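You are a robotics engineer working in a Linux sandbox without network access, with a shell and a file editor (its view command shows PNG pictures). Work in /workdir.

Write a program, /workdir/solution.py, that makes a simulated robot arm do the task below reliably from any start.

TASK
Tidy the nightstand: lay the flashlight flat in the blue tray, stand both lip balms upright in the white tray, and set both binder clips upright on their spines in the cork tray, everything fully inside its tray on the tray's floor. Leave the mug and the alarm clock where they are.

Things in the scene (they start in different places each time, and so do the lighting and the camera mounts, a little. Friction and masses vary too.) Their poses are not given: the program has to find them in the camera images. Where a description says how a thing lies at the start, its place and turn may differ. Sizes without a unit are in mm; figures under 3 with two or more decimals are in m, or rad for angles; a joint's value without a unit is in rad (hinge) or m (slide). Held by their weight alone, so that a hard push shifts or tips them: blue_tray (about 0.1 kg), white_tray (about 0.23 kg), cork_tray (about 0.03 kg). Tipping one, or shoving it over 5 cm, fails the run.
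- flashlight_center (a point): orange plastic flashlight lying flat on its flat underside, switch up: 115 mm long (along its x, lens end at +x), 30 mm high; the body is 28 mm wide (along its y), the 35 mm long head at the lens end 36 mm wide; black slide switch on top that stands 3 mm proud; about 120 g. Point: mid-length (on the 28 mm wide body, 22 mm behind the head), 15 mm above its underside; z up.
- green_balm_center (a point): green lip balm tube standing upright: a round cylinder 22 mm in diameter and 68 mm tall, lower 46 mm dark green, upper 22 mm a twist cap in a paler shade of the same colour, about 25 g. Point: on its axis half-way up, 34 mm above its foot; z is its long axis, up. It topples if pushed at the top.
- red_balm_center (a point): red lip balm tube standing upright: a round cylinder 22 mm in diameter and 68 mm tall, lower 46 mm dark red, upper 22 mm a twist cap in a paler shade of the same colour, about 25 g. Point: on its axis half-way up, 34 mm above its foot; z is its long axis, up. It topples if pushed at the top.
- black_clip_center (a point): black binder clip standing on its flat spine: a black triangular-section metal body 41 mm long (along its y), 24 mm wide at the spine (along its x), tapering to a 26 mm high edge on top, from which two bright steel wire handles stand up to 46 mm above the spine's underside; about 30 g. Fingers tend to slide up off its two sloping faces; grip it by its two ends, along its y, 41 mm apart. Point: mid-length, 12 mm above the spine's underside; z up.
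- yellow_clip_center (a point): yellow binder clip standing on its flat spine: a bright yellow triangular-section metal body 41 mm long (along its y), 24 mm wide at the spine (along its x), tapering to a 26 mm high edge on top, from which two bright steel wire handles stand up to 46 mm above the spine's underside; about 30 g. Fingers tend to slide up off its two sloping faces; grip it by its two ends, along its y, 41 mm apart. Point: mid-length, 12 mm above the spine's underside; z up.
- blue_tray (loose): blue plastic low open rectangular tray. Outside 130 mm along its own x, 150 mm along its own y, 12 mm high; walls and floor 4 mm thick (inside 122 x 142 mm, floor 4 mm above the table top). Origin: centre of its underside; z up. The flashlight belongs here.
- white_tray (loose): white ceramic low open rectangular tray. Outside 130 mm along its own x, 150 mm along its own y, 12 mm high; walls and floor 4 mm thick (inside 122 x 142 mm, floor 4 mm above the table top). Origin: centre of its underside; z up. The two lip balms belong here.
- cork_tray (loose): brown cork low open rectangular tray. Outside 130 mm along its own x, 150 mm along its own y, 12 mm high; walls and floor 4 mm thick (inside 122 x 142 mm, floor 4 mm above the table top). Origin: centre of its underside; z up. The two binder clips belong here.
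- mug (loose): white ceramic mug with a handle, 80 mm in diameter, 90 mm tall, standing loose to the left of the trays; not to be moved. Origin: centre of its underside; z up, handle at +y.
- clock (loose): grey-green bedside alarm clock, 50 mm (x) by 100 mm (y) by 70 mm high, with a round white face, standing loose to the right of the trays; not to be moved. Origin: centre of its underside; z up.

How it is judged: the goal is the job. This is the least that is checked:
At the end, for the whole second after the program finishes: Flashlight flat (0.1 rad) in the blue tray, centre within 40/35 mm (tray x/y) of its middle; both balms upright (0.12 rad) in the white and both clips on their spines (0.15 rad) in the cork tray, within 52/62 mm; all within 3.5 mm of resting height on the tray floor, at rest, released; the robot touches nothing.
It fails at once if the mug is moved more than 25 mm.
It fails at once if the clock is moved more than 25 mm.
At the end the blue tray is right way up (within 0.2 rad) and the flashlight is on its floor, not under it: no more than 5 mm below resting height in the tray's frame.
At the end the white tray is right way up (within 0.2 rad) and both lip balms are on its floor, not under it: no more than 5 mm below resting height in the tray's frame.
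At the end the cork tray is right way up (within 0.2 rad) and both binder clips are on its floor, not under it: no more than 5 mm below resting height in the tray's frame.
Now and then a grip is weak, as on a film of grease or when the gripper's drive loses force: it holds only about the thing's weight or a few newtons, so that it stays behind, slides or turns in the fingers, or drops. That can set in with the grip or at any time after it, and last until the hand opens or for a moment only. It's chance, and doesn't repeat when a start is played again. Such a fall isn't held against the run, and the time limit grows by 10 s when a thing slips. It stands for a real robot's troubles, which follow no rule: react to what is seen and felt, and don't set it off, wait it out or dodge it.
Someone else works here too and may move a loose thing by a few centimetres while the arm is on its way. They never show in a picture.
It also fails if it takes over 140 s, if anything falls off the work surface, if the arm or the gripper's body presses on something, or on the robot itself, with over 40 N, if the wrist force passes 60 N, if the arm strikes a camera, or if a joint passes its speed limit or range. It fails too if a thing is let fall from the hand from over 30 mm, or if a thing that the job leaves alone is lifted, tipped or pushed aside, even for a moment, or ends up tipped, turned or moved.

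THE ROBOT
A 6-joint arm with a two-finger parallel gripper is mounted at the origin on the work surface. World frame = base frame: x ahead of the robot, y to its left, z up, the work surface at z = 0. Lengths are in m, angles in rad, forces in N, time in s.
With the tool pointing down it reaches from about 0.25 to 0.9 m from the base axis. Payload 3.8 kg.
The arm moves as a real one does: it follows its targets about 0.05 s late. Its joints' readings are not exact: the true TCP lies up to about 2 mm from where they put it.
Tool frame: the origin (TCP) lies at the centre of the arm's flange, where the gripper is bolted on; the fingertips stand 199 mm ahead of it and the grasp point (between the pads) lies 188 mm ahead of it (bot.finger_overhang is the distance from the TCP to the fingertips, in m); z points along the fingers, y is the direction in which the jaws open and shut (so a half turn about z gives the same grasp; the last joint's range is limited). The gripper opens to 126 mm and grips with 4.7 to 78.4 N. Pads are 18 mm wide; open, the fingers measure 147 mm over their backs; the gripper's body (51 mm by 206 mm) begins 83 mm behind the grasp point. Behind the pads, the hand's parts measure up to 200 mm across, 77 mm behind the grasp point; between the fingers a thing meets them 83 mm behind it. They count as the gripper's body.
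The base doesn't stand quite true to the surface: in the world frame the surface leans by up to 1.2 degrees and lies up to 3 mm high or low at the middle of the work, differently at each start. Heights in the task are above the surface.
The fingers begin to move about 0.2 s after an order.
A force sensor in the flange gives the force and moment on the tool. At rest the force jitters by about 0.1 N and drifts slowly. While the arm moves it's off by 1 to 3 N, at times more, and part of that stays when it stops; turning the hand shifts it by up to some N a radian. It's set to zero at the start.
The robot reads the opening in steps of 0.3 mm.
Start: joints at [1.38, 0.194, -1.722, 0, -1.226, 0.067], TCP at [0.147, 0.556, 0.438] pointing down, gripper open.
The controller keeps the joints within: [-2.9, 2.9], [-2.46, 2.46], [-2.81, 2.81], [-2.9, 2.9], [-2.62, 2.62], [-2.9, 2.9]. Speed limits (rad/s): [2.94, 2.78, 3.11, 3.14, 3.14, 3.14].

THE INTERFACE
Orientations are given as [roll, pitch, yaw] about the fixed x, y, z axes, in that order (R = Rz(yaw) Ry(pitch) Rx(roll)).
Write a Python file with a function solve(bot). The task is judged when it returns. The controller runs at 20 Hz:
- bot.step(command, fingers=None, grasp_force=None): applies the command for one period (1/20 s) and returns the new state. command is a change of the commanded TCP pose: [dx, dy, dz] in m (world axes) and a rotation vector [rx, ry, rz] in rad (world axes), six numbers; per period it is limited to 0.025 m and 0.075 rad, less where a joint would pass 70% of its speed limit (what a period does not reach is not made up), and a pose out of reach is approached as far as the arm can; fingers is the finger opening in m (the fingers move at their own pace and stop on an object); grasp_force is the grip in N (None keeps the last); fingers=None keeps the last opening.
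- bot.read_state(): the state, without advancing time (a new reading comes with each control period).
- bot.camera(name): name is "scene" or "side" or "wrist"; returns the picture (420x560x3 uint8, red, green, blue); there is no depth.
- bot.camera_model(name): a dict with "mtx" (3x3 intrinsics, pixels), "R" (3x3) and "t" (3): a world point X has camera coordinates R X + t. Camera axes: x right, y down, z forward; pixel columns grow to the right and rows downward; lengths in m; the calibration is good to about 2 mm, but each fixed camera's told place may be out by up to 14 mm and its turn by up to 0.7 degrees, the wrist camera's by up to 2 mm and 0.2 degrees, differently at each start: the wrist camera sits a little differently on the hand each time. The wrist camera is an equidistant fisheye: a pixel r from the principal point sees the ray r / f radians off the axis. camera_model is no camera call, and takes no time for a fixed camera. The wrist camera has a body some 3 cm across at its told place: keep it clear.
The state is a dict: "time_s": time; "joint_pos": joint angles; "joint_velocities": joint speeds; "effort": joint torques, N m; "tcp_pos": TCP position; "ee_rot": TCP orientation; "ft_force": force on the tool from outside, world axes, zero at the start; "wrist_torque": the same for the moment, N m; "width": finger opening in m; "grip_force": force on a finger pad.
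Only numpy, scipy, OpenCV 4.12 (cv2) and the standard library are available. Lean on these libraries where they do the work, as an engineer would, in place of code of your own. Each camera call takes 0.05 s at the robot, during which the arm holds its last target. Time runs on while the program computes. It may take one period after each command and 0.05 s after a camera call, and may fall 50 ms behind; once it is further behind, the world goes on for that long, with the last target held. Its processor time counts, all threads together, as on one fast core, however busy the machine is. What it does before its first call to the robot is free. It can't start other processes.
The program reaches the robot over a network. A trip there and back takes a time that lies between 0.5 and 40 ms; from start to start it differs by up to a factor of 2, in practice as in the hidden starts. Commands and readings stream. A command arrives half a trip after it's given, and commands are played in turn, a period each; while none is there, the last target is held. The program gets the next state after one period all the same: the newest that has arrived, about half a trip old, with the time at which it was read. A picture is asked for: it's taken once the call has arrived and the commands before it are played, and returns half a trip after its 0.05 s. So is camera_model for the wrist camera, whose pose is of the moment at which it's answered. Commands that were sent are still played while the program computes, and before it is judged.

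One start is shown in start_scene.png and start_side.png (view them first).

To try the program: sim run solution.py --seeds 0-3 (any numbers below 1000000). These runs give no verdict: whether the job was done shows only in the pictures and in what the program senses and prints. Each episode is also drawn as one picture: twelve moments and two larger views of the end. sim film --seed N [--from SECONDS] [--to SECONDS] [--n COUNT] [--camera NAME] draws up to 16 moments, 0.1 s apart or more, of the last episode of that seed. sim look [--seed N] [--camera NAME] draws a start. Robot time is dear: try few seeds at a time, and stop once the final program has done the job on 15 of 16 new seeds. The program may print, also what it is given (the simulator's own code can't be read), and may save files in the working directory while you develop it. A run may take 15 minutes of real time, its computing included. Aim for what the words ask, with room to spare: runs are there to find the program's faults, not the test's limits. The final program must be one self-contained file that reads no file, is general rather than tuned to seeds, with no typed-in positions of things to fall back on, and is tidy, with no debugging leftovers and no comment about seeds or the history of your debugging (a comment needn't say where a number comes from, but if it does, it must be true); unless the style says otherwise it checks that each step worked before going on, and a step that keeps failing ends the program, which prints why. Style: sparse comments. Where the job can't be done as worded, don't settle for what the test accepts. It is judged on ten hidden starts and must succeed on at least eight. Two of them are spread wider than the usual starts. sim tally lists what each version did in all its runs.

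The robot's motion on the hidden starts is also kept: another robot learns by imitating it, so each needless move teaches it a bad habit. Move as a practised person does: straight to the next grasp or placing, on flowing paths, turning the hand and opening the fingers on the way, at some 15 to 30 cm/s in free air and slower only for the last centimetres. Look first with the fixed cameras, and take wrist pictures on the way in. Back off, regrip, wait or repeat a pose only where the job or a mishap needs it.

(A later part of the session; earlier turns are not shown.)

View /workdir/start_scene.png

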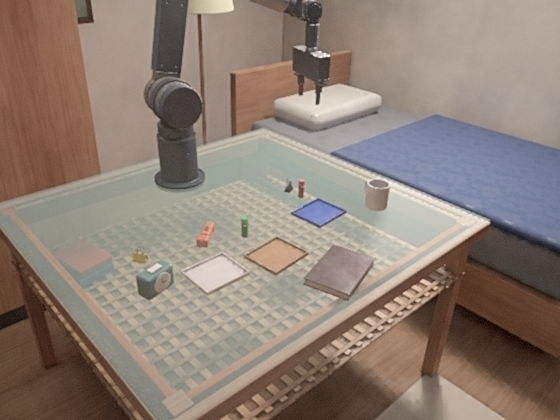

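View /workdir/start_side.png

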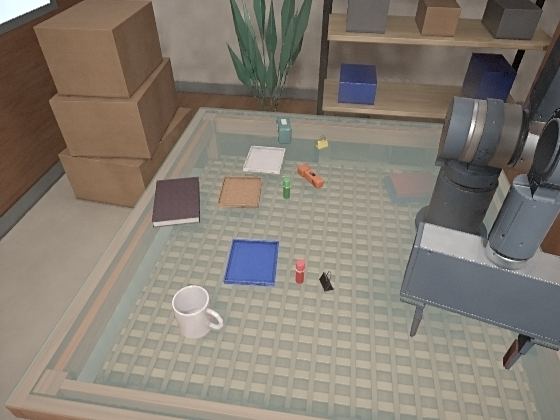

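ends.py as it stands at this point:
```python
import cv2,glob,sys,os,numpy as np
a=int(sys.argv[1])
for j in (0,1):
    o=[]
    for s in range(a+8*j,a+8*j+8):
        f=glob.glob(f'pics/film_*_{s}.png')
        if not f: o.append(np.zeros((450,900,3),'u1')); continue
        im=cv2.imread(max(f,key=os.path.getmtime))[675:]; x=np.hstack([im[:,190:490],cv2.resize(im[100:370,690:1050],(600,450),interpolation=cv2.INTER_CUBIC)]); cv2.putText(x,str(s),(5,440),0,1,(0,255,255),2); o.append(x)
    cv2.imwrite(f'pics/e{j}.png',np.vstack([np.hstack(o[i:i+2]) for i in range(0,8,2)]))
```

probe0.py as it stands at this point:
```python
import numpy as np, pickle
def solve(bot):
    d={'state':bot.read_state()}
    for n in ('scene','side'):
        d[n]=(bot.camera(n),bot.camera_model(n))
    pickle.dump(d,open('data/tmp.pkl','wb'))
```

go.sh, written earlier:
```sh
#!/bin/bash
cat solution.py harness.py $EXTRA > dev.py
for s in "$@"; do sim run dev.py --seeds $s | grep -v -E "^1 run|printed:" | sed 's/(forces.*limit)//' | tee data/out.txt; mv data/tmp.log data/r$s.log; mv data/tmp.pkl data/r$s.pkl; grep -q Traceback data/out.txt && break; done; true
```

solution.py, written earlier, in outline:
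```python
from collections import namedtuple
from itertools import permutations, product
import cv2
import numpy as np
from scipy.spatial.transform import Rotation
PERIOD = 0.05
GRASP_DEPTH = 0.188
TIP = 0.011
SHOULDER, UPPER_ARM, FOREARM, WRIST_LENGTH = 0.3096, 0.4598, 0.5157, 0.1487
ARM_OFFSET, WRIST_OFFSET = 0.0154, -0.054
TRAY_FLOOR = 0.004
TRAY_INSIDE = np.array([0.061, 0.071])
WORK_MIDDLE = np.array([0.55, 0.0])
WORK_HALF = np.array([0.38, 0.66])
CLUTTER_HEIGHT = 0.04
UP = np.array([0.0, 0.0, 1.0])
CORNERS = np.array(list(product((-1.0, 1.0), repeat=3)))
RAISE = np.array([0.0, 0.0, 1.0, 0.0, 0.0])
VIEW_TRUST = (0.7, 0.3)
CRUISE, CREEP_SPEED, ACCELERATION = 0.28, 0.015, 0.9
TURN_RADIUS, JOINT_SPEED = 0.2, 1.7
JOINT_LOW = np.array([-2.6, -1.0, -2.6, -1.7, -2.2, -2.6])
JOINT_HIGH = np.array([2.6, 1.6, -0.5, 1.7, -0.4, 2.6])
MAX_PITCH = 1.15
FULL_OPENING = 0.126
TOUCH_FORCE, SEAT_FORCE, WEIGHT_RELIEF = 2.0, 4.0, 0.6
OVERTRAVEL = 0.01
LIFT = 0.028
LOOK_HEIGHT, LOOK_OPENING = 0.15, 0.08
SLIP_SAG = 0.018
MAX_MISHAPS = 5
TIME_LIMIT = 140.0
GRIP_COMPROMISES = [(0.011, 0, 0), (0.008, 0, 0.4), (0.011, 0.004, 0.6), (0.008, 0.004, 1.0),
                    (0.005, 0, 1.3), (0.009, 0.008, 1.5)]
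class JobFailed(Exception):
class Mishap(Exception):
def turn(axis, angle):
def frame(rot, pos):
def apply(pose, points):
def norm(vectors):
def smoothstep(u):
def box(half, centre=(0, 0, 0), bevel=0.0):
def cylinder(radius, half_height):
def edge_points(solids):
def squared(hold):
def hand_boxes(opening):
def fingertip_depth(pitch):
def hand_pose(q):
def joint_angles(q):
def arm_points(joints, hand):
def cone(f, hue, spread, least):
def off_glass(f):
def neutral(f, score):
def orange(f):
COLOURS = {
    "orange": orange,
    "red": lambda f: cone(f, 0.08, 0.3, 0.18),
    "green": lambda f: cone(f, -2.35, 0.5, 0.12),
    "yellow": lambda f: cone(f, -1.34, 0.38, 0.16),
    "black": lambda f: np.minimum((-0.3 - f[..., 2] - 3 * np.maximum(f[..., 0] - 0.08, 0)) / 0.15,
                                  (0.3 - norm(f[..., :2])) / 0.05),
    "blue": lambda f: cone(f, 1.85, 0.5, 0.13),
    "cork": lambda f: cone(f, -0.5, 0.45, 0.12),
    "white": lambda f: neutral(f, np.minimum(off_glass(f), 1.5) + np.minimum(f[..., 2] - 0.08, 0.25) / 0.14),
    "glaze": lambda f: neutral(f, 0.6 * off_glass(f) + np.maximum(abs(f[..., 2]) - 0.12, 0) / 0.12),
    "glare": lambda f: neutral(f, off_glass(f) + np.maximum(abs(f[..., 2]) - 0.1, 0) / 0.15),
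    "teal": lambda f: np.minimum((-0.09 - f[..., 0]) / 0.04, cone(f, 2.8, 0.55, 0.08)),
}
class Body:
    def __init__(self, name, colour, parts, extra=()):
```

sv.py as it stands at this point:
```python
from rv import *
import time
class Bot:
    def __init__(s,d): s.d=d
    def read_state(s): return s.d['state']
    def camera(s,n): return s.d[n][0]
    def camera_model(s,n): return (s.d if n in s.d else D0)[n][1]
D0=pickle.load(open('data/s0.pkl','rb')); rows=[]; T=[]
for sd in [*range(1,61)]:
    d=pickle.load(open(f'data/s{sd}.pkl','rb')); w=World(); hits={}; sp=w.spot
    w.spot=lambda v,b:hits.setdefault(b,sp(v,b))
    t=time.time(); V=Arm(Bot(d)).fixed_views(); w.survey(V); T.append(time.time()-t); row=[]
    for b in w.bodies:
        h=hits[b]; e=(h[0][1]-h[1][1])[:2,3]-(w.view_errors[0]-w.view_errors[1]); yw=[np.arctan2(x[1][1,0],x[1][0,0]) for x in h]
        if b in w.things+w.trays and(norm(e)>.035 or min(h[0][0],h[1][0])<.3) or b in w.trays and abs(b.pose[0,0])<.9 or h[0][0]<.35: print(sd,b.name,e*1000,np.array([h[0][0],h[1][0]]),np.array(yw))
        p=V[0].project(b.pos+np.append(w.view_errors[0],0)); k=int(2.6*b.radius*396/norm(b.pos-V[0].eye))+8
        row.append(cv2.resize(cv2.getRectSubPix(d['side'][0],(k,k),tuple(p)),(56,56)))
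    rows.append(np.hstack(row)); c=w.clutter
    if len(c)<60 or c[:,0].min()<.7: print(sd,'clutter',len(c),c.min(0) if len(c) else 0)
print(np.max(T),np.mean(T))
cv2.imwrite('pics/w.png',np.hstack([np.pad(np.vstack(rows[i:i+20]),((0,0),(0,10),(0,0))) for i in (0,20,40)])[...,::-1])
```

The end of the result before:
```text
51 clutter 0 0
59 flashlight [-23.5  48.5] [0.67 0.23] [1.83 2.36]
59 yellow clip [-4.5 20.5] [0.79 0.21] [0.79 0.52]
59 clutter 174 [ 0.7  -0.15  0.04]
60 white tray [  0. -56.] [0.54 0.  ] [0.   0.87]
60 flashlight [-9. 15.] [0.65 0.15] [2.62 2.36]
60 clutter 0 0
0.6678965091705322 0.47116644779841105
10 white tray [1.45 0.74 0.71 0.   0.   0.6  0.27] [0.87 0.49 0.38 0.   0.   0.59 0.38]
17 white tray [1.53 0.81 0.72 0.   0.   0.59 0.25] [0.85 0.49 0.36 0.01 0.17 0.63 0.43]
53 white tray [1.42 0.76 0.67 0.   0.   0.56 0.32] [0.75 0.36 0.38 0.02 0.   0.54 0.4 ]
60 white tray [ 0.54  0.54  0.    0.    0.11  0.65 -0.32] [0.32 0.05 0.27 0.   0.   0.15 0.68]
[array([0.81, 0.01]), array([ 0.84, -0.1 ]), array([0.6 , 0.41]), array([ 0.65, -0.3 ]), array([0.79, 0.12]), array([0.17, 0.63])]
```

```bash
cd /workdir && sim run solution.py --seeds 107 | sed 's/(forces.*limit)//'; for a in 200-203 204-207; do sim run solution.py --seeds $a | sed 's/(forces.*limit)//'; done; python3 ends.py 200; ls -t pics/film_*_107.png | head -1
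```

View /workdir/pics/e0.png

```text
seed 107: ran (34.47 s, 0.33 s of it while the program computed)
  peaks : {'wrist_N': 29.3, 'joint_speed': 0.39}
  printed:
    Done: everything was seen in its tray.
seed 107 drawn, picture: /workdir/pics/film_121_107.png
1 run
seed 200: ran (33.9 s, 0.27 s of it while the program computed)
  peaks : {'wrist_N': 30.17, 'joint_speed': 0.37}
  printed:
    Done: everything was seen in its tray.
seed 201: ran (34.07 s, 0.43 s of it while the program computed)
  peaks : {'wrist_N': 20.24, 'joint_speed': 0.43}
  printed:
    Done: everything was seen in its tray.
seed 202: ran (34.77 s, 0.31 s of it while the program computed)
  peaks : {'wrist_N': 19.57, 'joint_speed': 0.41}
  printed:
    Done: everything was seen in its tray.
seed 203: ran (33.87 s, 0.21 s of it while the program computed)
  peaks : {'wrist_N': 28.01, 'joint_speed': 0.37}; upsets: ['flashlight was moved 23 mm at 2.4 s']
  printed:
    Done: everything was seen in its tray.
seed 200 drawn, picture: /workdir/pics/film_125_200.png
seed 201 drawn, picture: /workdir/pics/film_125_201.png
seed 202 drawn, picture: /workdir/pics/film_125_202.png
seed 203 drawn, picture: /workdir/pics/film_125_203.png
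4 run
seed 204: ran (35.03 s, 0.27 s of it while the program computed)
  peaks : {'wrist_N': 19.2, 'joint_speed': 0.45}
  printed:
    Done: everything was seen in its tray.
seed 205: ran (34.7 s, 0.57 s of it while the program computed)
  peaks : {'wrist_N': 23.4, 'joint_speed': 0.34}; upsets: ['flashlight was moved 21 mm at 4.6 s']
  printed:
    Done: everything was seen in its tray.
seed 206: ran (37.68 s, 0.49 s of it while the program computed)
  peaks : {'wrist_N': 29.77, 'joint_speed': 0.29}; upsets: ['flashlight was moved 22 mm at 2.5 s']
  printed:
    Trouble with the black clip: the fingers closed to 20 mm.
    Done: everything was seen in its tray.
seed 207: ran (34.64 s, 0.38 s of it while the program computed)
  peaks : {'wrist_N': 18.61, 'joint_speed': 0.36}; upsets: ['flashlight was moved 16 mm at 1.9 s']
  printed:
    Done: everything was seen in its tray.
seed 204 drawn, picture: /workdir/pics/film_129_204.png
seed 205 drawn, picture: /workdir/pics/film_129_205.png
seed 206 drawn, picture: /workdir/pics/film_129_206.png
seed 207 drawn, picture: /workdir/pics/film_129_207.png
4 run
pics/film_121_107.png
```

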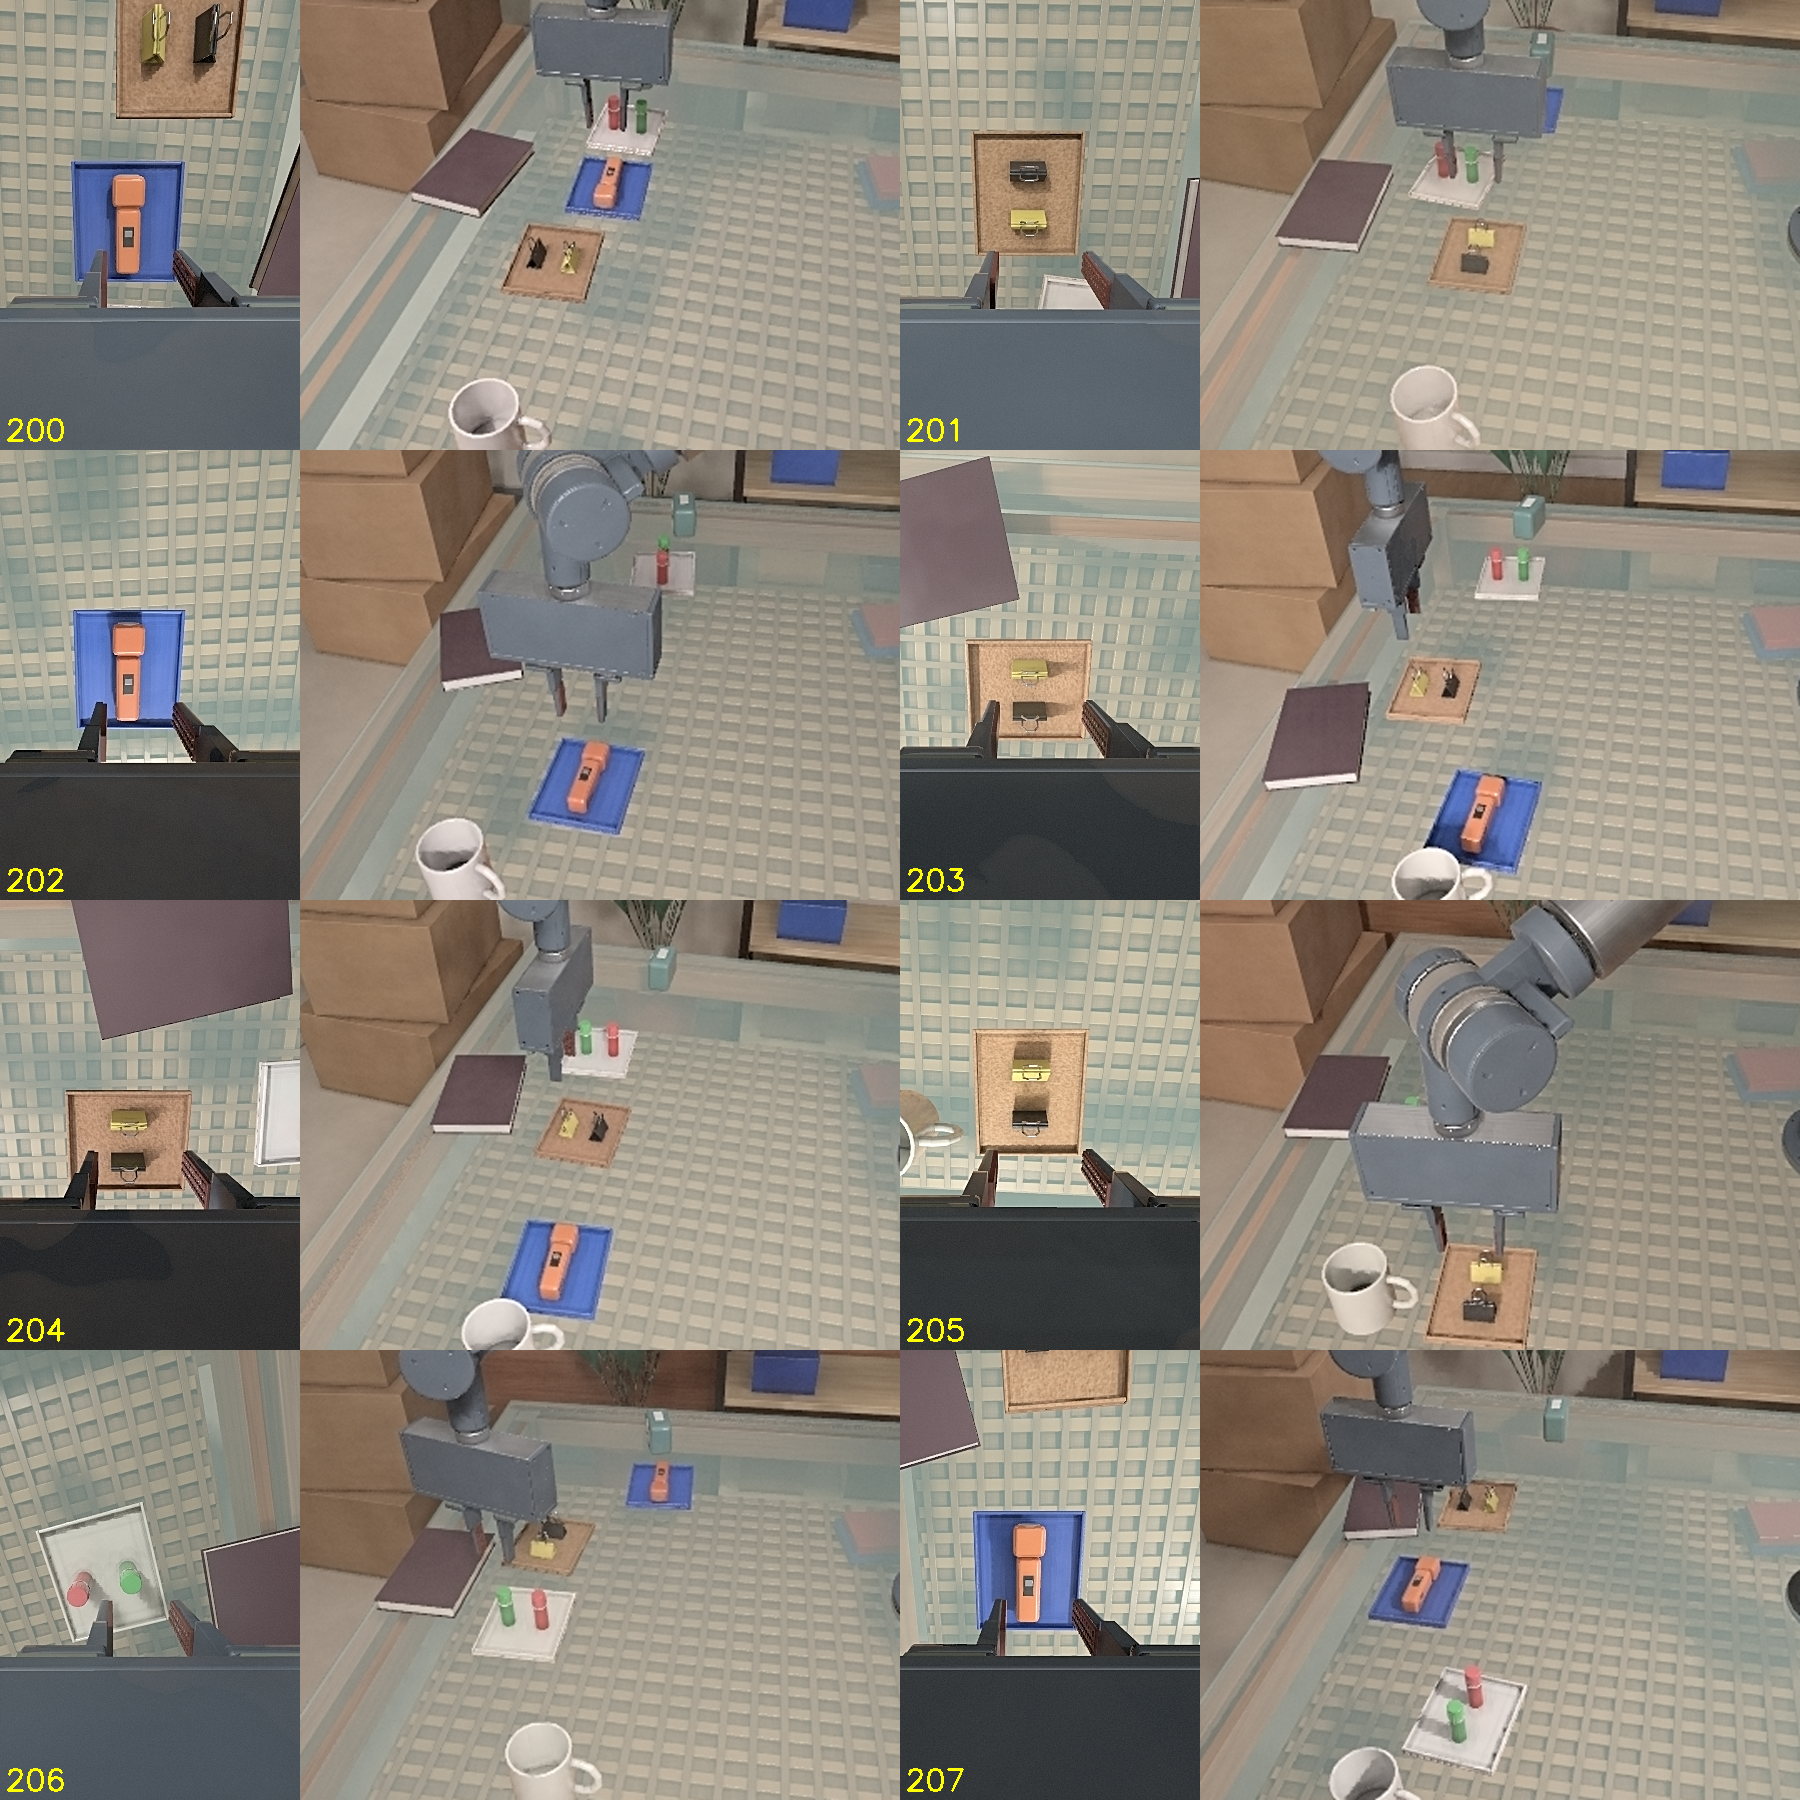

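```bash
cd /workdir && cat go.sh harness.py show.py; ./go.sh 206 | tail -5; cat data/r206.log | cut -c1-200 | head -90
```

View /workdir/pics/film_121_107.png

```text
#!/bin/bash
cat solution.py harness.py $EXTRA > dev.py
for s in "$@"; do sim run dev.py --seeds $s | grep -v -E "^1 run|printed:" | sed 's/(forces.*limit)//' | tee data/out.txt; mv data/tmp.log data/r$s.log; mv data/tmp.pkl data/r$s.pkl; grep -q Traceback data/out.txt && break; done; true

# ---- development harness
import pickle as _pk, time as _tm
_L=[]; _V=[]; _S=[]; _J=[]
np.set_printoptions(precision=3,suppress=True,linewidth=200)
def _t(): return _J[0].arm.state['time_s']
def _wrap(cls,name,after):
    f=getattr(cls,name)
    def g(self,*a,**k):
        t=_tm.process_time(); r=f(self,*a,**k); after(self,a,r,_tm.process_time()-t); return r
    setattr(cls,name,g)
def _view(self,a,r,dt): self.rec=dict(im=a[0],mtx=a[1],pose=a[2],fish=self.fisheye,draw=[],t=_t(),width=_J[0].arm.state['width']); _V.append(self.rec)
_wrap(View,'__init__',_view); _wrap(Job,'__init__',lambda s,a,r,dt:_J.append(s))
_tr=World.track
def _track(self,view,b,*a,**k):
    p=b.pose.copy(); n=len(b.levels); t=_tm.process_time(); r=_tr(self,view,b,*a,**k); dt=_tm.process_time()-t
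    view.rec['draw'].append((b.name,b.pose.copy(),r,p)); _L.append(('track',_t(),view,b,p,b.pose.copy(),r,b.levels[n:],dt,len(_V)-1)); return r
World.track=_track
def _log(x): _L.append(('txt',_t(),x))
_wrap(Arm,'descend',lambda s,a,r,dt:_log(f"DESCEND touch={r} hand-goal {1000*(s.hand()[:3,3]-a[0].q[-1,:3])} loads {np.array(s.loads[-8:]).round(1)} grip {s.state["grip_force"]:.1f} q {s.q} plane {1000*_J[0].world.plane}"))
_wrap(Job,'pick',lambda s,a,r,dt:_log(f"PICKED {a[0].name} w {s.arm.state['width']:.4f} f {s.arm.state['grip_force']:.1f}"))
_wrap(Job,'approach',lambda s,a,r,dt:_log(f"GOAL {r[1].q} open {r[1].opening:.3f} cost {r[1].cost:.2f}"))
_mh=Job.measure_hold
def _hold(s,view,hand,th):
    h0=s.hold.copy(); r=_mh(s,view,hand,th); _L.append(('hold',_t(),view,th,hand,h0,s.hold.copy(),view.clear.copy(),len(_V)-1)); view.rec['draw'].append((th.name,hand@s.hold,True,hand@h0)); return r
Job.measure_hold=_hold
_wrap(Arm,'step',lambda s,a,r,dt:_S.append((s.state,s.q,s.opening)))
_print=print
def print(*a): _log('>>> '+' '.join(map(str,a)))
_solve=solve
def solve(bot):
    try: _solve(bot)
    finally:
        out=[]
        for e in _L:
            if e[0]=='txt': out.append('%6.2f %s'%e[1:])
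            elif e[0]=='hold':
                _,t,v,b,hand,h0,h1,cl,k=e; c2=v.clear; v.clear=cl
                f=fit(v,b,hand@h0,tolerance((0.005,0.003,0.005),(0.02,0.3,0.02),hand[:3,:3])); v.clear=c2; m=np.linalg.inv(hand)@f.pose
                d=lambda m:f"{(1000*(m-h0)[:3,3]).round(1)} {cv2.Rodrigues(m[:3,:3]@h0[:3,:3].T)[0].ravel().round(2)}"
                out.append(f"{t:6.2f}   v{k} hold {b.name} q {f.quality:.2f} vis {f.sighting.visible:.2f} {d(m)} adopted {d(h1)}")
            else:
                _,t,v,b,p,q,r,lv,dt,k=e; s=Sighting(v,b,q,3)
                out.append(f"{t:6.2f}   v{k} {b.name:11} {r} q {s.agreement(q):.2f} vis {s.visible:.2f} at {(1000*q[:3,3]).round()} d {(1000*(q-p)[:2,3]).round(1)} yaw {np.arctan2(q[0,1],-q[1,1]):.2f} up {q[2,2]:.2f} lv {[round(1000*float(l[2]),1) for l in lv]} {1000*dt:.0f}ms")
        w=_J[0].world
        out.append('END '+' '.join(f"{t.name}:{1000*t.tray.margin(apply(t.pose,t.hull)).min():.0f}" for t in w.things if t.pose is not None))
        open('data/tmp.log','w').write('\n'.join(out)+'\n'); _pk.dump((_V,_S),open('data/tmp.pkl','wb'))
        _print('\n'.join(o for o in out if '>>>' in o or o[:3]=='END'))
from solution import *
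import pickle,sys
V,S=pickle.load(open(f'data/r{sys.argv[1]}.pkl','rb')); B={b.name:b for b in World().bodies}; out=[]
for k in map(int,sys.argv[2:]):
    r=V[k]; v=View(r['im'],r['mtx'],r['pose'],r['fish']); im=r['im'].copy()
    for n,p,ok,_ in r['draw']:
        for x in v.project(apply(p,outline(v,B[n],p,40)[0])): cv2.circle(im,tuple(np.round(x).astype(int).tolist()),1,(0,255,255) if ok else (255,0,0),-1)
    cv2.putText(im,f"v{k} {r['t']:.1f}",(5,410),0,.6,(255,255,0),2); out.append(im)
while len(out)%3: out.append(0*im)
cv2.imwrite('pics/w.png',np.vstack([np.hstack(out[i:i+3]) for i in range(0,len(out),3)])[...,::-1])
  peaks : {'wrist_N': 30.4, 'joint_speed': 0.29}; upsets: ['flashlight was moved 22 mm at 2.5 s']
     17.23 >>> Trouble with the black clip: the fingers closed to 20 mm.
     36.33 >>> Done: everything was seen in its tray.
    END flashlight:10 green balm:21 red balm:23 yellow clip:27 black clip:30
seed 206 drawn, picture: /workdir/pics/film_130_206.png
  2.15   v2 flashlight  True q 1.00 vis 1.00 at [573. 257.  13.] d [-0.9  6.1] yaw -1.95 up 1.00 lv [-4.2] 48ms
  2.15   v2 red balm    True q 1.00 vis 0.80 at [402. 217.  31.] d [ 0.8 -3.3] yaw -3.06 up 1.00 lv [-3.4] 16ms
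  2.42   v3 flashlight  True q 1.00 vis 1.00 at [572. 259.  12.] d [-0.5  1.4] yaw -1.96 up 1.00 lv [-4.6] 8ms
  2.42   v3 red balm    True q 0.98 vis 1.00 at [401. 218.  31.] d [-0.8  1.2] yaw -3.12 up 1.00 lv [-3.7] 4ms
  2.42 GOAL [0.401 0.218 0.039 1.309 0.   ] open 0.044 cost 0.10
  3.22 DESCEND touch=False hand-goal [0.512 0.764 2.05 ] loads [-0.1  0.3  0.2  0.3  0.3  0.4  0.8  0.5] grip 0.0 q [0.401 0.218 0.039 1.309 0.   ] plane [-1.619  0.619 -6.389]
  3.62 PICKED red balm w 0.0215 f 10.0
  4.93   v4 hold red balm q 1.00 vis 0.41 [0.7 0.6 0.2] [-0.   -0.01 -0.  ] adopted [0. 0. 0.] [0. 0. 0.]
  4.93   v4 flashlight  True q 0.92 vis 0.74 at [565. 281.  11.] d [-7.1 22.1] yaw -1.96 up 1.00 lv [-10.3] 48ms
  4.93   v4 white tray  True q 1.00 vis 0.72 at [688. 140.   6.] d [0.8 7.7] yaw -3.13 up 1.00 lv [1.8] 36ms
  5.31   v5 hold red balm q 1.00 vis 0.41 [0.7 0.8 0.3] [-0.   -0.01 -0.  ] adopted [0. 0. 0.] [0. 0. 0.]
  5.31   v5 flashlight  True q 0.97 vis 0.71 at [565. 281.  12.] d [-0.2  0.3] yaw -1.95 up 1.00 lv [-6.7] 4ms
  5.31   v5 white tray  True q 1.00 vis 0.73 at [686. 141.   5.] d [-1.4  0.7] yaw -3.14 up 1.00 lv [-1.9] 8ms
  5.31 GOAL [ 0.658  0.142  0.037  1.311 -0.002] open 0.042 cost 0.14
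  6.16 DESCEND touch=True hand-goal [ 0.424  1.123 10.65 ] loads [-0.   0.4  0.5  0.4  0.2  0.2 16.7 21.1] grip 10.0 q [ 0.658  0.142  0.047  1.311 -0.002] plane [-0.516  6.52  -9.39 ]
  6.92   v6 white tray  True q 1.00 vis 0.70 at [687. 141.   6.] d [ 0.7 -0. ] yaw -3.14 up 1.00 lv [1.3] 8ms
  6.92   v6 flashlight  True q 1.00 vis 0.71 at [564. 281.  13.] d [-0.9  0.1] yaw -1.95 up 1.00 lv [-4.3] 8ms
  6.92   v6 red balm    True q 0.92 vis 1.00 at [659. 143.  38.] d [0.7 0.6] yaw 2.83 up 1.00 lv [-0.1] 8ms
  7.89   v7 flashlight  True q 0.92 vis 0.89 at [564. 279.  13.] d [-0.2 -2.2] yaw -1.96 up 1.00 lv [-0.0] 8ms
  7.89 GOAL [0.565 0.283 0.019 1.185 0.   ] open 0.050 cost 0.08
  8.54 DESCEND touch=False hand-goal [0.424 1.335 2.462] loads [-0.8 -0.8 -0.3  0.6  0.4  0.2  0.2 -0. ] grip 0.0 q [0.565 0.283 0.019 1.185 0.   ] plane [ 0.235  9.955 -8.694]
  8.94 PICKED flashlight w 0.0281 f 15.0
 11.36   v8 hold flashlight q 0.97 vis 0.50 [0.5 0.5 0.2] [ 0.01 -0.08  0.  ] adopted [0. 0. 0.] [0. 0. 0.]
 11.36   v8 blue tray   True q 1.00 vis 0.41 at [ 525. -289.    8.] d [  1.7 -11.6] yaw -3.08 up 1.00 lv [] 32ms
 11.68   v9 hold flashlight q 0.94 vis 0.52 [0.8 0.3 0. ] [ 0.01 -0.09  0.01] adopted [0. 0. 0.] [0. 0. 0.]
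 11.68   v9 blue tray   True q 1.00 vis 0.64 at [ 525. -288.    6.] d [0.1 0.4] yaw -3.09 up 1.00 lv [-0.6] 8ms
 11.68 GOAL [ 0.525 -0.283  0.016  1.626 -0.002] open 0.048 cost 0.49
 12.72 DESCEND touch=True hand-goal [0.326 0.559 8.737] loads [-0.8 -0.5 -0.6 -0.5 -0.7 -1.  30.5 29.8] grip 15.0 q [ 0.525 -0.283  0.024  1.626 -0.002] plane [-0.8   11.403 -3.672]
 13.44   v10 flashlight  True q 0.87 vis 0.79 at [ 526. -285.   18.] d [1.1 2.5] yaw -1.50 up 1.00 lv [-4.4] 8ms
 15.11   v11 black clip  False q 0.00 vis 1.00 at [ 435. -710.   11.] d [0. 0.] yaw -1.57 up 1.00 lv [] 91ms
 15.43   v12 black clip  True q 0.63 vis 1.00 at [ 436. -710.   11.] d [ 0.9 -0.1] yaw -1.64 up 1.00 lv [] 68ms
 15.43 GOAL [ 0.436 -0.71   0.019  1.5    0.   ] open 0.063 cost 1.13
 16.28 DESCEND touch=False hand-goal [-0.517  0.024  2.436] loads [-0.1 -0.   0.2  0.4  0.   0.2  0.1 -0.5] grip 0.0 q [ 0.436 -0.71   0.019  1.5    0.   ] plane [-0.941 11.669 -2.091]
 17.23 >>> Trouble with the black clip: the fingers closed to 20 mm.
 18.15   v13 black clip  False q 0.00 vis 1.00 at [ 436. -710.   11.] d [0. 0.] yaw -1.64 up 1.00 lv [] 87ms
 19.30   v16 black clip  True q 0.82 vis 1.00 at [ 435. -402.   11.] d [ 2.9 17.7] yaw -1.71 up 1.00 lv [] 40ms
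 20.02   v17 black clip  True q 0.96 vis 1.00 at [ 435. -405.   11.] d [ 0.2 -3.3] yaw -1.70 up 1.00 lv [] 43ms
 20.02 GOAL [ 0.435 -0.405  0.019  1.437  0.   ] open 0.057 cost 1.47
 20.77 DESCEND touch=False hand-goal [0.402 0.332 2.53 ] loads [-0.3 -0.2 -0.1  0.3  0.5  0.6  0.8  0.9] grip 0.0 q [ 0.435 -0.405  0.019  1.437  0.   ] plane [-0.941 11.669 -2.091]
 21.12 PICKED black clip w 0.0409 f 10.0
 22.94   v18 hold black clip q 0.73 vis 0.64 [-0.2  1.  -0.4] [ 0.   -0.04 -0.  ] adopted [0. 0. 0.] [0. 0. 0.]
 22.94   v18 green balm  True q 0.77 vis 1.00 at [582. -51.  34.] d [-1.4 10.5] yaw -2.95 up 1.00 lv [] 12ms
 22.94   v18 yellow clip True q 0.89 vis 1.00 at [527.  -2.  10.] d [-0.2  9.9] yaw -1.38 up 1.00 lv [-6.2] 16ms
 22.94   v18 cork tray   True q 0.78 vis 1.00 at [705. -67.   5.] d [0.5 9. ] yaw 3.05 up 1.00 lv [-5.6] 40ms
 23.36   v19 hold black clip q 0.66 vis 0.64 [-0.2  1.  -0.4] [ 0.   -0.05 -0.  ] adopted [0. 0. 0.] [0. 0. 0.]
 23.36   v19 green balm  True q 0.86 vis 1.00 at [581. -53.  32.] d [-1.7 -2.5] yaw -2.90 up 1.00 lv [-1.3] 8ms
 23.36   v19 yellow clip True q 0.91 vis 1.00 at [525.  -4.  10.] d [-2.3 -2.1] yaw -1.39 up 1.00 lv [-1.8] 8ms
 23.36   v19 cork tray   True q 0.84 vis 0.86 at [704. -69.   5.] d [-0.7 -1.8] yaw 3.05 up 1.00 lv [-3.7] 8ms
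 23.36 GOAL [ 0.701 -0.098  0.014  1.476 -0.002] open 0.061 cost 0.19
 24.46 DESCEND touch=True hand-goal [ 0.21   1.019 12.264] loads [ 0.3 -0.2  0.  -0.  -0.3  0.5  8.5 20.4] grip 10.0 q [ 0.701 -0.098  0.026  1.476 -0.002] plane [-2.279  7.962 -0.796]
 25.23   v20 cork tray   True q 0.85 vis 0.84 at [705. -69.   5.] d [ 0.7 -0. ] yaw 3.05 up 1.00 lv [-1.6] 8ms
 25.23   v20 green balm  True q 0.89 vis 1.00 at [580. -54.  32.] d [-0.5 -0.4] yaw -2.83 up 1.00 lv [0.3] 7ms
 25.23   v20 black clip  True q 0.83 vis 1.00 at [703. -99.  15.] d [ 1.4 -1.8] yaw -1.66 up 1.00 lv [] 37ms
 25.84   v21 green balm  True q 0.74 vis 0.84 at [580. -53.  32.] d [-0.6  1.1] yaw -2.88 up 1.00 lv [] 7ms
 25.84   v21 cork tray   True q 0.98 vis 0.72 at [700. -70.   5.] d [-4.9 -0.7] yaw 3.05 up 1.00 lv [-4.2] 4ms
 25.84   v21 yellow clip True q 0.93 vis 1.00 at [523.  -3.  10.] d [-1.5  0.8] yaw -1.40 up 1.00 lv [-1.6] 11ms
 26.46   v22 red balm    True q 1.00 vis 0.72 at [659. 143.  36.] d [-0.8  0.3] yaw 2.91 up 1.00 lv [] 8ms
 26.46   v22 yellow clip True q 0.98 vis 1.00 at [526.  -4.  10.] d [ 2.8 -1.4] yaw -1.39 up 1.00 lv [-0.6] 4ms
 26.46 GOAL [ 0.526 -0.004  0.018  1.754  0.   ] open 0.063 cost 0.50
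 27.26 DESCEND touch=False hand-goal [0.365 0.932 1.977] loads [ 0.3  0.4  0.9 -0.1  0.8  0.2  1.3  0.8] grip 0.0 q [ 0.526 -0.004  0.018  1.754  0.   ] plane [-2.144  6.977 -0.747]
 27.66 PICKED yellow clip w 0.0409 f 10.0
 29.07   v23 hold yellow clip q 0.91 vis 0.62 [ 0.5  0.5 -0.7] [-0.   -0.02  0.  ] adopted [0. 0. 0.] [0. 0. 0.]
 29.07   v23 green balm  True q 0.97 vis 0.69 at [581. -54.  32.] d [ 1.3 -1.2] yaw -2.88 up 1.00 lv [-0.9] 4ms
 29.07   v23 cork tray   True q 0.91 vis 0.53 at [703. -69.   5.] d [2.9 0.7] yaw 3.05 up 1.00 lv [] 4ms
 29.07 GOAL [ 0.705 -0.038  0.014  1.48  -0.002] open 0.061 cost 0.45
 29.93 DESCEND touch=True hand-goal [ 0.259  0.156 11.003] loads [ 0.8  0.5  0.5  0.5  0.8  0.7 16.4 12.9] grip 10.0 q [ 0.705 -0.038  0.025  1.48  -0.002] plane [-2.149  6.983 -0.744]
 30.74   v24 green balm  True q 0.94 vis 0.77 at [580. -54.  32.] d [-0.6 -0.3] yaw -2.89 up 1.00 lv [-0.1] 8ms
 30.74   v24 yellow clip True q 0.73 vis 1.00 at [707. -40.  15.] d [ 1.6 -0.8] yaw -1.65 up 1.00 lv [6.8] 8ms
 31.51   v25 cork tray   True q 0.90 vis 0.81 at [700. -70.   5.] d [-2.3 -1.3] yaw 3.05 up 1.00 lv [-5.8] 4ms
 31.51   v25 yellow clip True q 0.86 vis 1.00 at [706. -39.  15.] d [-1.4  0.9] yaw -1.67 up 1.00 lv [3.6] 8ms
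 31.51   v25 green balm  True q 0.98 vis 1.00 at [581. -54.  32.] d [1.2 0.7] yaw -2.93 up 1.00 lv [-0.6] 8ms
 31.51 GOAL [ 0.581 -0.054  0.04   1.309  0.   ] open 0.044 cost 0.29
 32.31 DESCEND touch=False hand-goal [0.336 0.722 1.841] loads [-0.3  0.1  0.7  0.7  0.7  0.7  0.6  0.4] grip 0.0 q [ 0.581 -0.054  0.04   1.309  0.   ] plane [-2.233  7.522 -0.72 ]
 32.71 PICKED green balm w 0.0215 f 10.0
 34.17   v26 hold green balm q 0.98 vis 0.41 [ 0.2  0.9 -0.1] [ 0. -0. -0.] adopted [0. 0. 0.] [0. 0. 0.]
 34.17   v26 red balm    False q 0.74 vis 1.00 at [659. 143.  36.] d [0. 0.] yaw 2.91 up 1.00 lv [] 4ms
 34.17   v26 white tray  True q 1.00 vis 0.61 at [686. 141.   4.] d [-0.9 -0.2] yaw -3.14 up 1.00 lv [-1.2] 4ms
 34.17 GOAL [ 0.714  0.141  0.036  1.311 -0.002] open 0.042 cost 0.61
 35.02 DESCEND touch=True hand-goal [ 0.519  1.062 10.521] loads [ 0.5  0.6  0.5 -0.1  0.2  3.3 19.6 20.7] grip 10.0 q [ 0.714  0.141  0.046  1.311 -0.002] plane [-2.438  6.959 -1.076]
 36.19   v27 white tray  True q 1.00 vis 0.80 at [685. 140.   5.] d [-0.7 -0.2] yaw 3.14 up 1.00 lv [0.6] 8ms
 36.19   v27 red balm    True q 0.87 vis 1.00 at [658. 142.  36.] d [-0.6 -1.1] yaw 2.83 up 1.00 lv [-0.5] 8ms
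 36.19   v27 green balm  True q 0.93 vis 1.00 at [714. 142.  37.] d [-0.1  0.1] yaw 2.88 up 1.00 lv [0.8] 8ms
 36.33 >>> Done: everything was seen in its tray.
END flashlight:10 green balm:21 red balm:23 yellow clip:27 black clip:30
```

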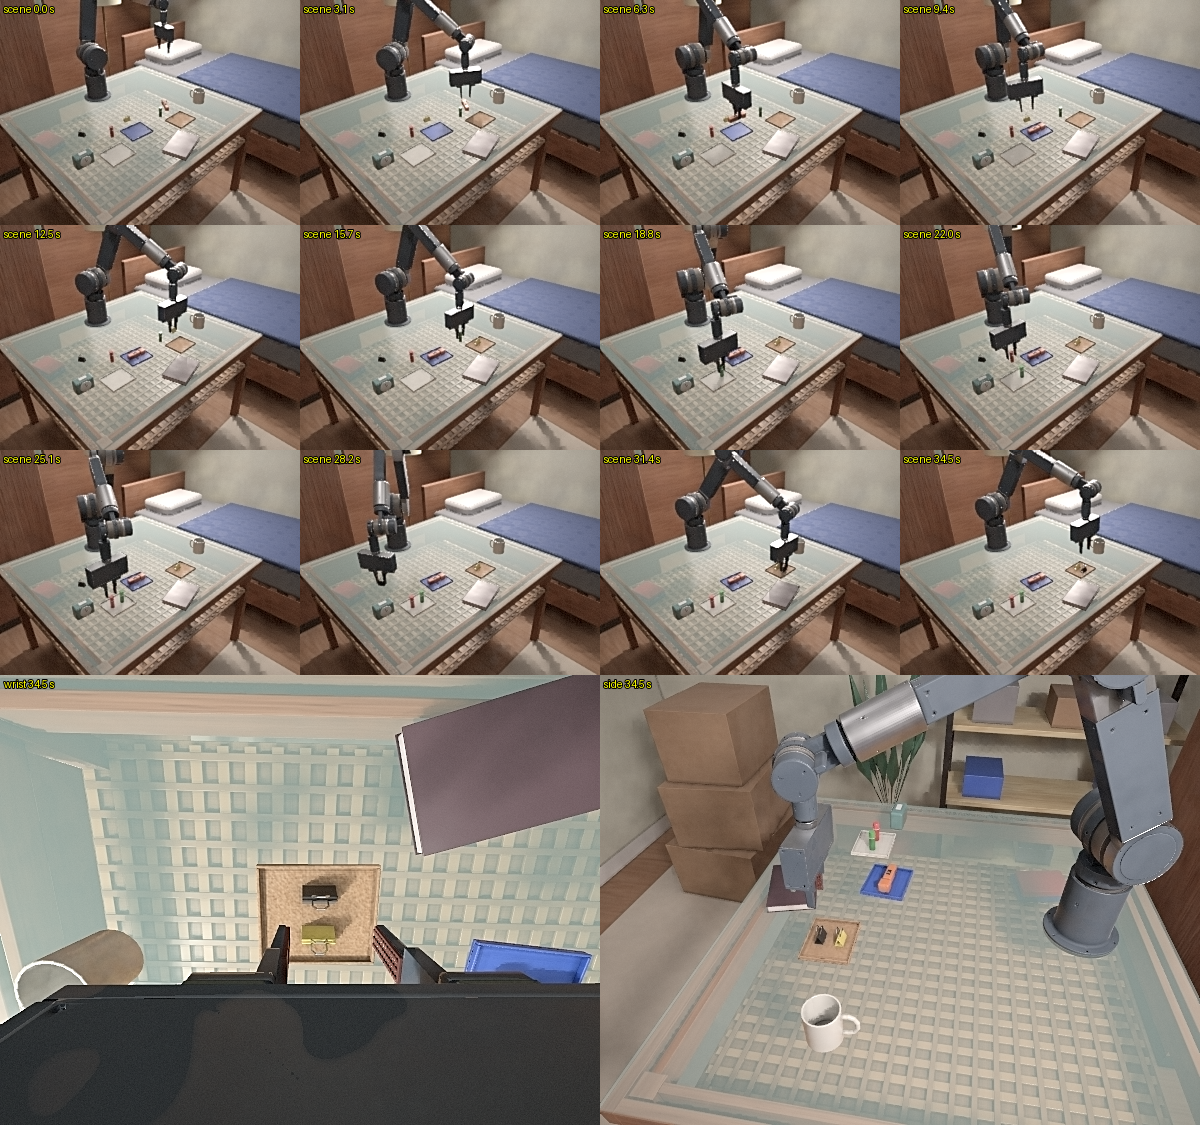

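```bash
cd /workdir && export OPENBLAS_NUM_THREADS=1; python3 show.py 206 0 1 11 12 13 16; sim run probe0.py --seeds 206 >/dev/null; mv data/tmp.pkl data/s61.pkl
cat > bs.py <<'E'
exec(open('sv.py').read().split('rows=[]')[0])
import solution
for sd in range(62):
    d=pickle.load(open(f'data/s{sd}.pkl','rb')); w=World(); V=Arm(Bot(d)).fixed_views(); sp=w.spot
    def spot(V,b):
        if b in w.things:
            rots=np.concatenate(b.standing()); o=[]
            for xy in likely_spots(V,b,lambda p:w.may_be_at(b,p)):
                h=[search(v,b,xy,.055,rots,0) for v in V]
                o.append([sum(x[0] for x in h),h[0][0],h[1][0],norm((h[0][1]-h[1][1])[:2,3]),*h[0][1][:2,3]])
            o=np.array(sorted(o,reverse=True)); o=o[[0]+[i for i in range(1,len(o)) if norm(o[i,-2:]-o[0,-2:])>.06]]
            if o[0,0]<.9 or len(o)>1 and o[0,0]-o[1,0]<.6 or sd==61: print(sd,b.name,*o)
        return sp(V,b)
    w.spot=spot; w.survey(V)
print(w.clock.pos)
E
python3 bs.py
```

View /workdir/pics/w.png

```text
6 flashlight [0.91 0.7  0.21 0.02 0.45 0.38] [ 0.74  0.41  0.33  0.03  0.48 -0.67] [ 0.68  0.37  0.3   0.04  0.75 -0.67]
14 black clip [ 0.96  0.82  0.13  0.06  0.58 -0.43] [ 0.84  0.63  0.22  0.01  0.44 -0.66] [ 0.55  0.36  0.19  0.01  0.19 -0.65]
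20 flashlight [ 0.63  0.52  0.12  0.03  0.48 -0.42]
20 black clip [ 1.26  0.41  0.86  0.    0.5  -0.1 ] [ 0.72  0.28  0.44  0.01  0.76 -0.09] [ 0.47  0.32  0.15  0.03  0.21 -0.67]
21 flashlight [1.24 0.68 0.55 0.   0.42 0.11] [ 0.7   0.38  0.32  0.06  0.73 -0.65] [ 0.59  0.33  0.26  0.11  0.49 -0.67]
26 flashlight [ 1.21  0.58  0.63  0.    0.55 -0.17] [ 0.79  0.48  0.31  0.07  0.88 -0.66]
28 flashlight [ 1.27  0.74  0.54  0.01  0.44 -0.04] [ 0.69  0.36  0.33  0.08  0.47 -0.67] [ 0.64  0.4   0.23  0.04  0.54 -0.67]
31 flashlight [0.85 0.65 0.21 0.04 0.48 0.38]
37 black clip [1.36 0.84 0.52 0.04 0.35 0.25] [ 1.    0.38  0.62  0.04  0.39 -0.25] [ 0.62  0.28  0.35  0.03  0.82 -0.13]
43 flashlight [ 1.1   0.62  0.48  0.05  0.53 -0.06] [ 0.72  0.27  0.45  0.02  0.13 -0.65] [ 0.54  0.25  0.3   0.04  0.34 -0.67]
45 flashlight [0.85 0.59 0.26 0.04 0.57 0.1 ]
49 black clip [ 0.96  0.14  0.82  0.03  0.37 -0.28] [ 0.54  0.34  0.19  0.05  0.61 -0.62] [ 0.53  0.24  0.29  0.08  0.77 -0.08]
51 black clip [1.33 0.78 0.55 0.02 0.54 0.12] [0.84 0.49 0.35 0.03 0.61 0.46] [ 0.67  0.34  0.32  0.04  0.62 -0.71]
60 flashlight [0.81 0.65 0.15 0.04 0.48 0.23]
61 flashlight [0.94 0.66 0.28 0.01 0.57 0.25]
61 green balm [ 1.08  0.61  0.47  0.02  0.58 -0.07]
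61 red balm [1.4  0.8  0.59 0.01 0.4  0.21]
61 yellow clip [ 0.84  0.63  0.21  0.01  0.52 -0.02]
61 black clip [ 0.58  0.43  0.15  0.08  0.43 -0.71] [ 0.47  0.3   0.17  0.07  0.62 -0.68]
[ 0.55 -0.46  0.04]
```

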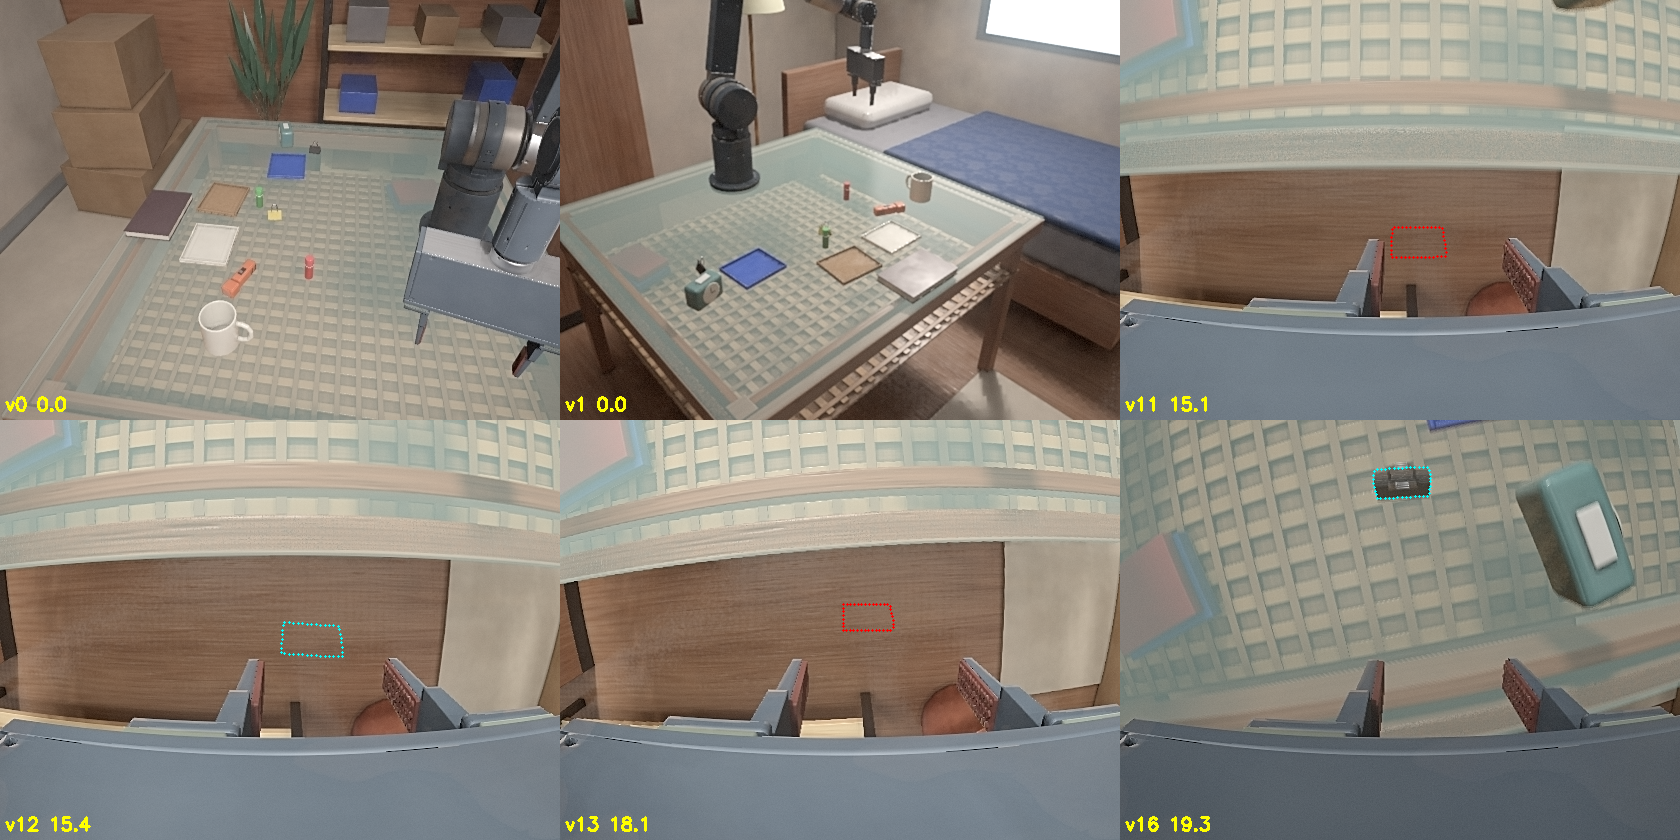

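```bash
cd /workdir && export OPENBLAS_NUM_THREADS=1; cat > t.py <<'E'
exec(open('sv.py').read().split('rows=[]')[0])
import glob
o=[];P=[]
for sd in range(62):
    d=pickle.load(open(f'data/s{sd}.pkl','rb')); V=Arm(Bot(d)).fixed_views()
    if sd in(3,61):
      for v,n in zip(V,('side','scene')):
        im=cv2.remap(d[n][0],v.project(grid((.5,0),(.6,.9),.003,0)).astype('f4'),None,1)
        for y in(-.6,-.5,.5,.6,.7): im[:,int(300+y/.003)]=(255,0,0)
        for x in(.2,.9): im[int(200+(x-.5)/.003)]=(255,0,0)
        o.append(im)
    w=World(); w.survey(V); P.append([b.pos[:2] for b in w.bodies])
P=np.array(P[:-1]); print(np.hstack([P.min(0),P.max(0)]))
cv2.imwrite('pics/a.png',np.vstack([np.hstack(o[:2]),np.hstack(o[2:])])[...,::-1])
B={b.name:b for b in World().bodies}; C={}
for f in glob.glob('data/r*.pkl'):
    for k,r in enumerate(pickle.load(open(f,'rb'))[0]):
        if not r['fish'] or 'width' not in r: continue
        v,H=mk(r)
        for n,p,ok,_ in r['draw']:
            s=Sighting(v,B[n],p,3)
            if ok and len(s.pixels)>10:
                px=s.pixels-B[n].edge_inset*s.normals
                ft,_=v.sample(px[:,None]+np.array([-1,1])[:,None]*s.normals[:,None]); c=np.exp(.7*ft@np.linalg.inv(TO_FEATURES).T); sl=norm(c[:,1]-c[:,0])/2
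                if f=='data/r206.pkl' and k==12: print('phantom',np.quantile(sl,[.1,.5,.9,1])*100)
                else: C.setdefault(n,[]).extend(sl)
for n in C: print(n,np.quantile(C[n],[.002,.01,.05,.5])*100)
E
python3 t.py
```

View /workdir/pics/a.png

```text
[[ 0.48 -0.38  0.71  0.36]
 [ 0.47 -0.37  0.7   0.37]
 [ 0.49 -0.36  0.71  0.37]
 [ 0.56  0.41  0.71  0.52]
 [ 0.55 -0.56  0.74 -0.39]
 [ 0.34 -0.45  0.57  0.41]
 [ 0.35 -0.41  0.57  0.42]
 [ 0.31 -0.43  0.57  0.4 ]
 [ 0.32 -0.38  0.55  0.38]
 [ 0.31 -0.42  0.58  0.41]]
phantom [ 22.86  54.25  97.5  133.2 ]
green balm [ 1.78  2.58  4.13 13.79]
yellow clip [ 1.66  2.59  4.31 13.78]
white tray [ 1.68  4.08  8.53 20.56]
cork tray [ 2.08  2.71  3.6  10.18]
flashlight [ 3.84  4.62  5.88 14.29]
red balm [ 2.46  3.34  5.25 14.13]
black clip [ 2.03  3.7   9.95 28.83]
blue tray [ 3.13  4.15  5.48 16.34]
```

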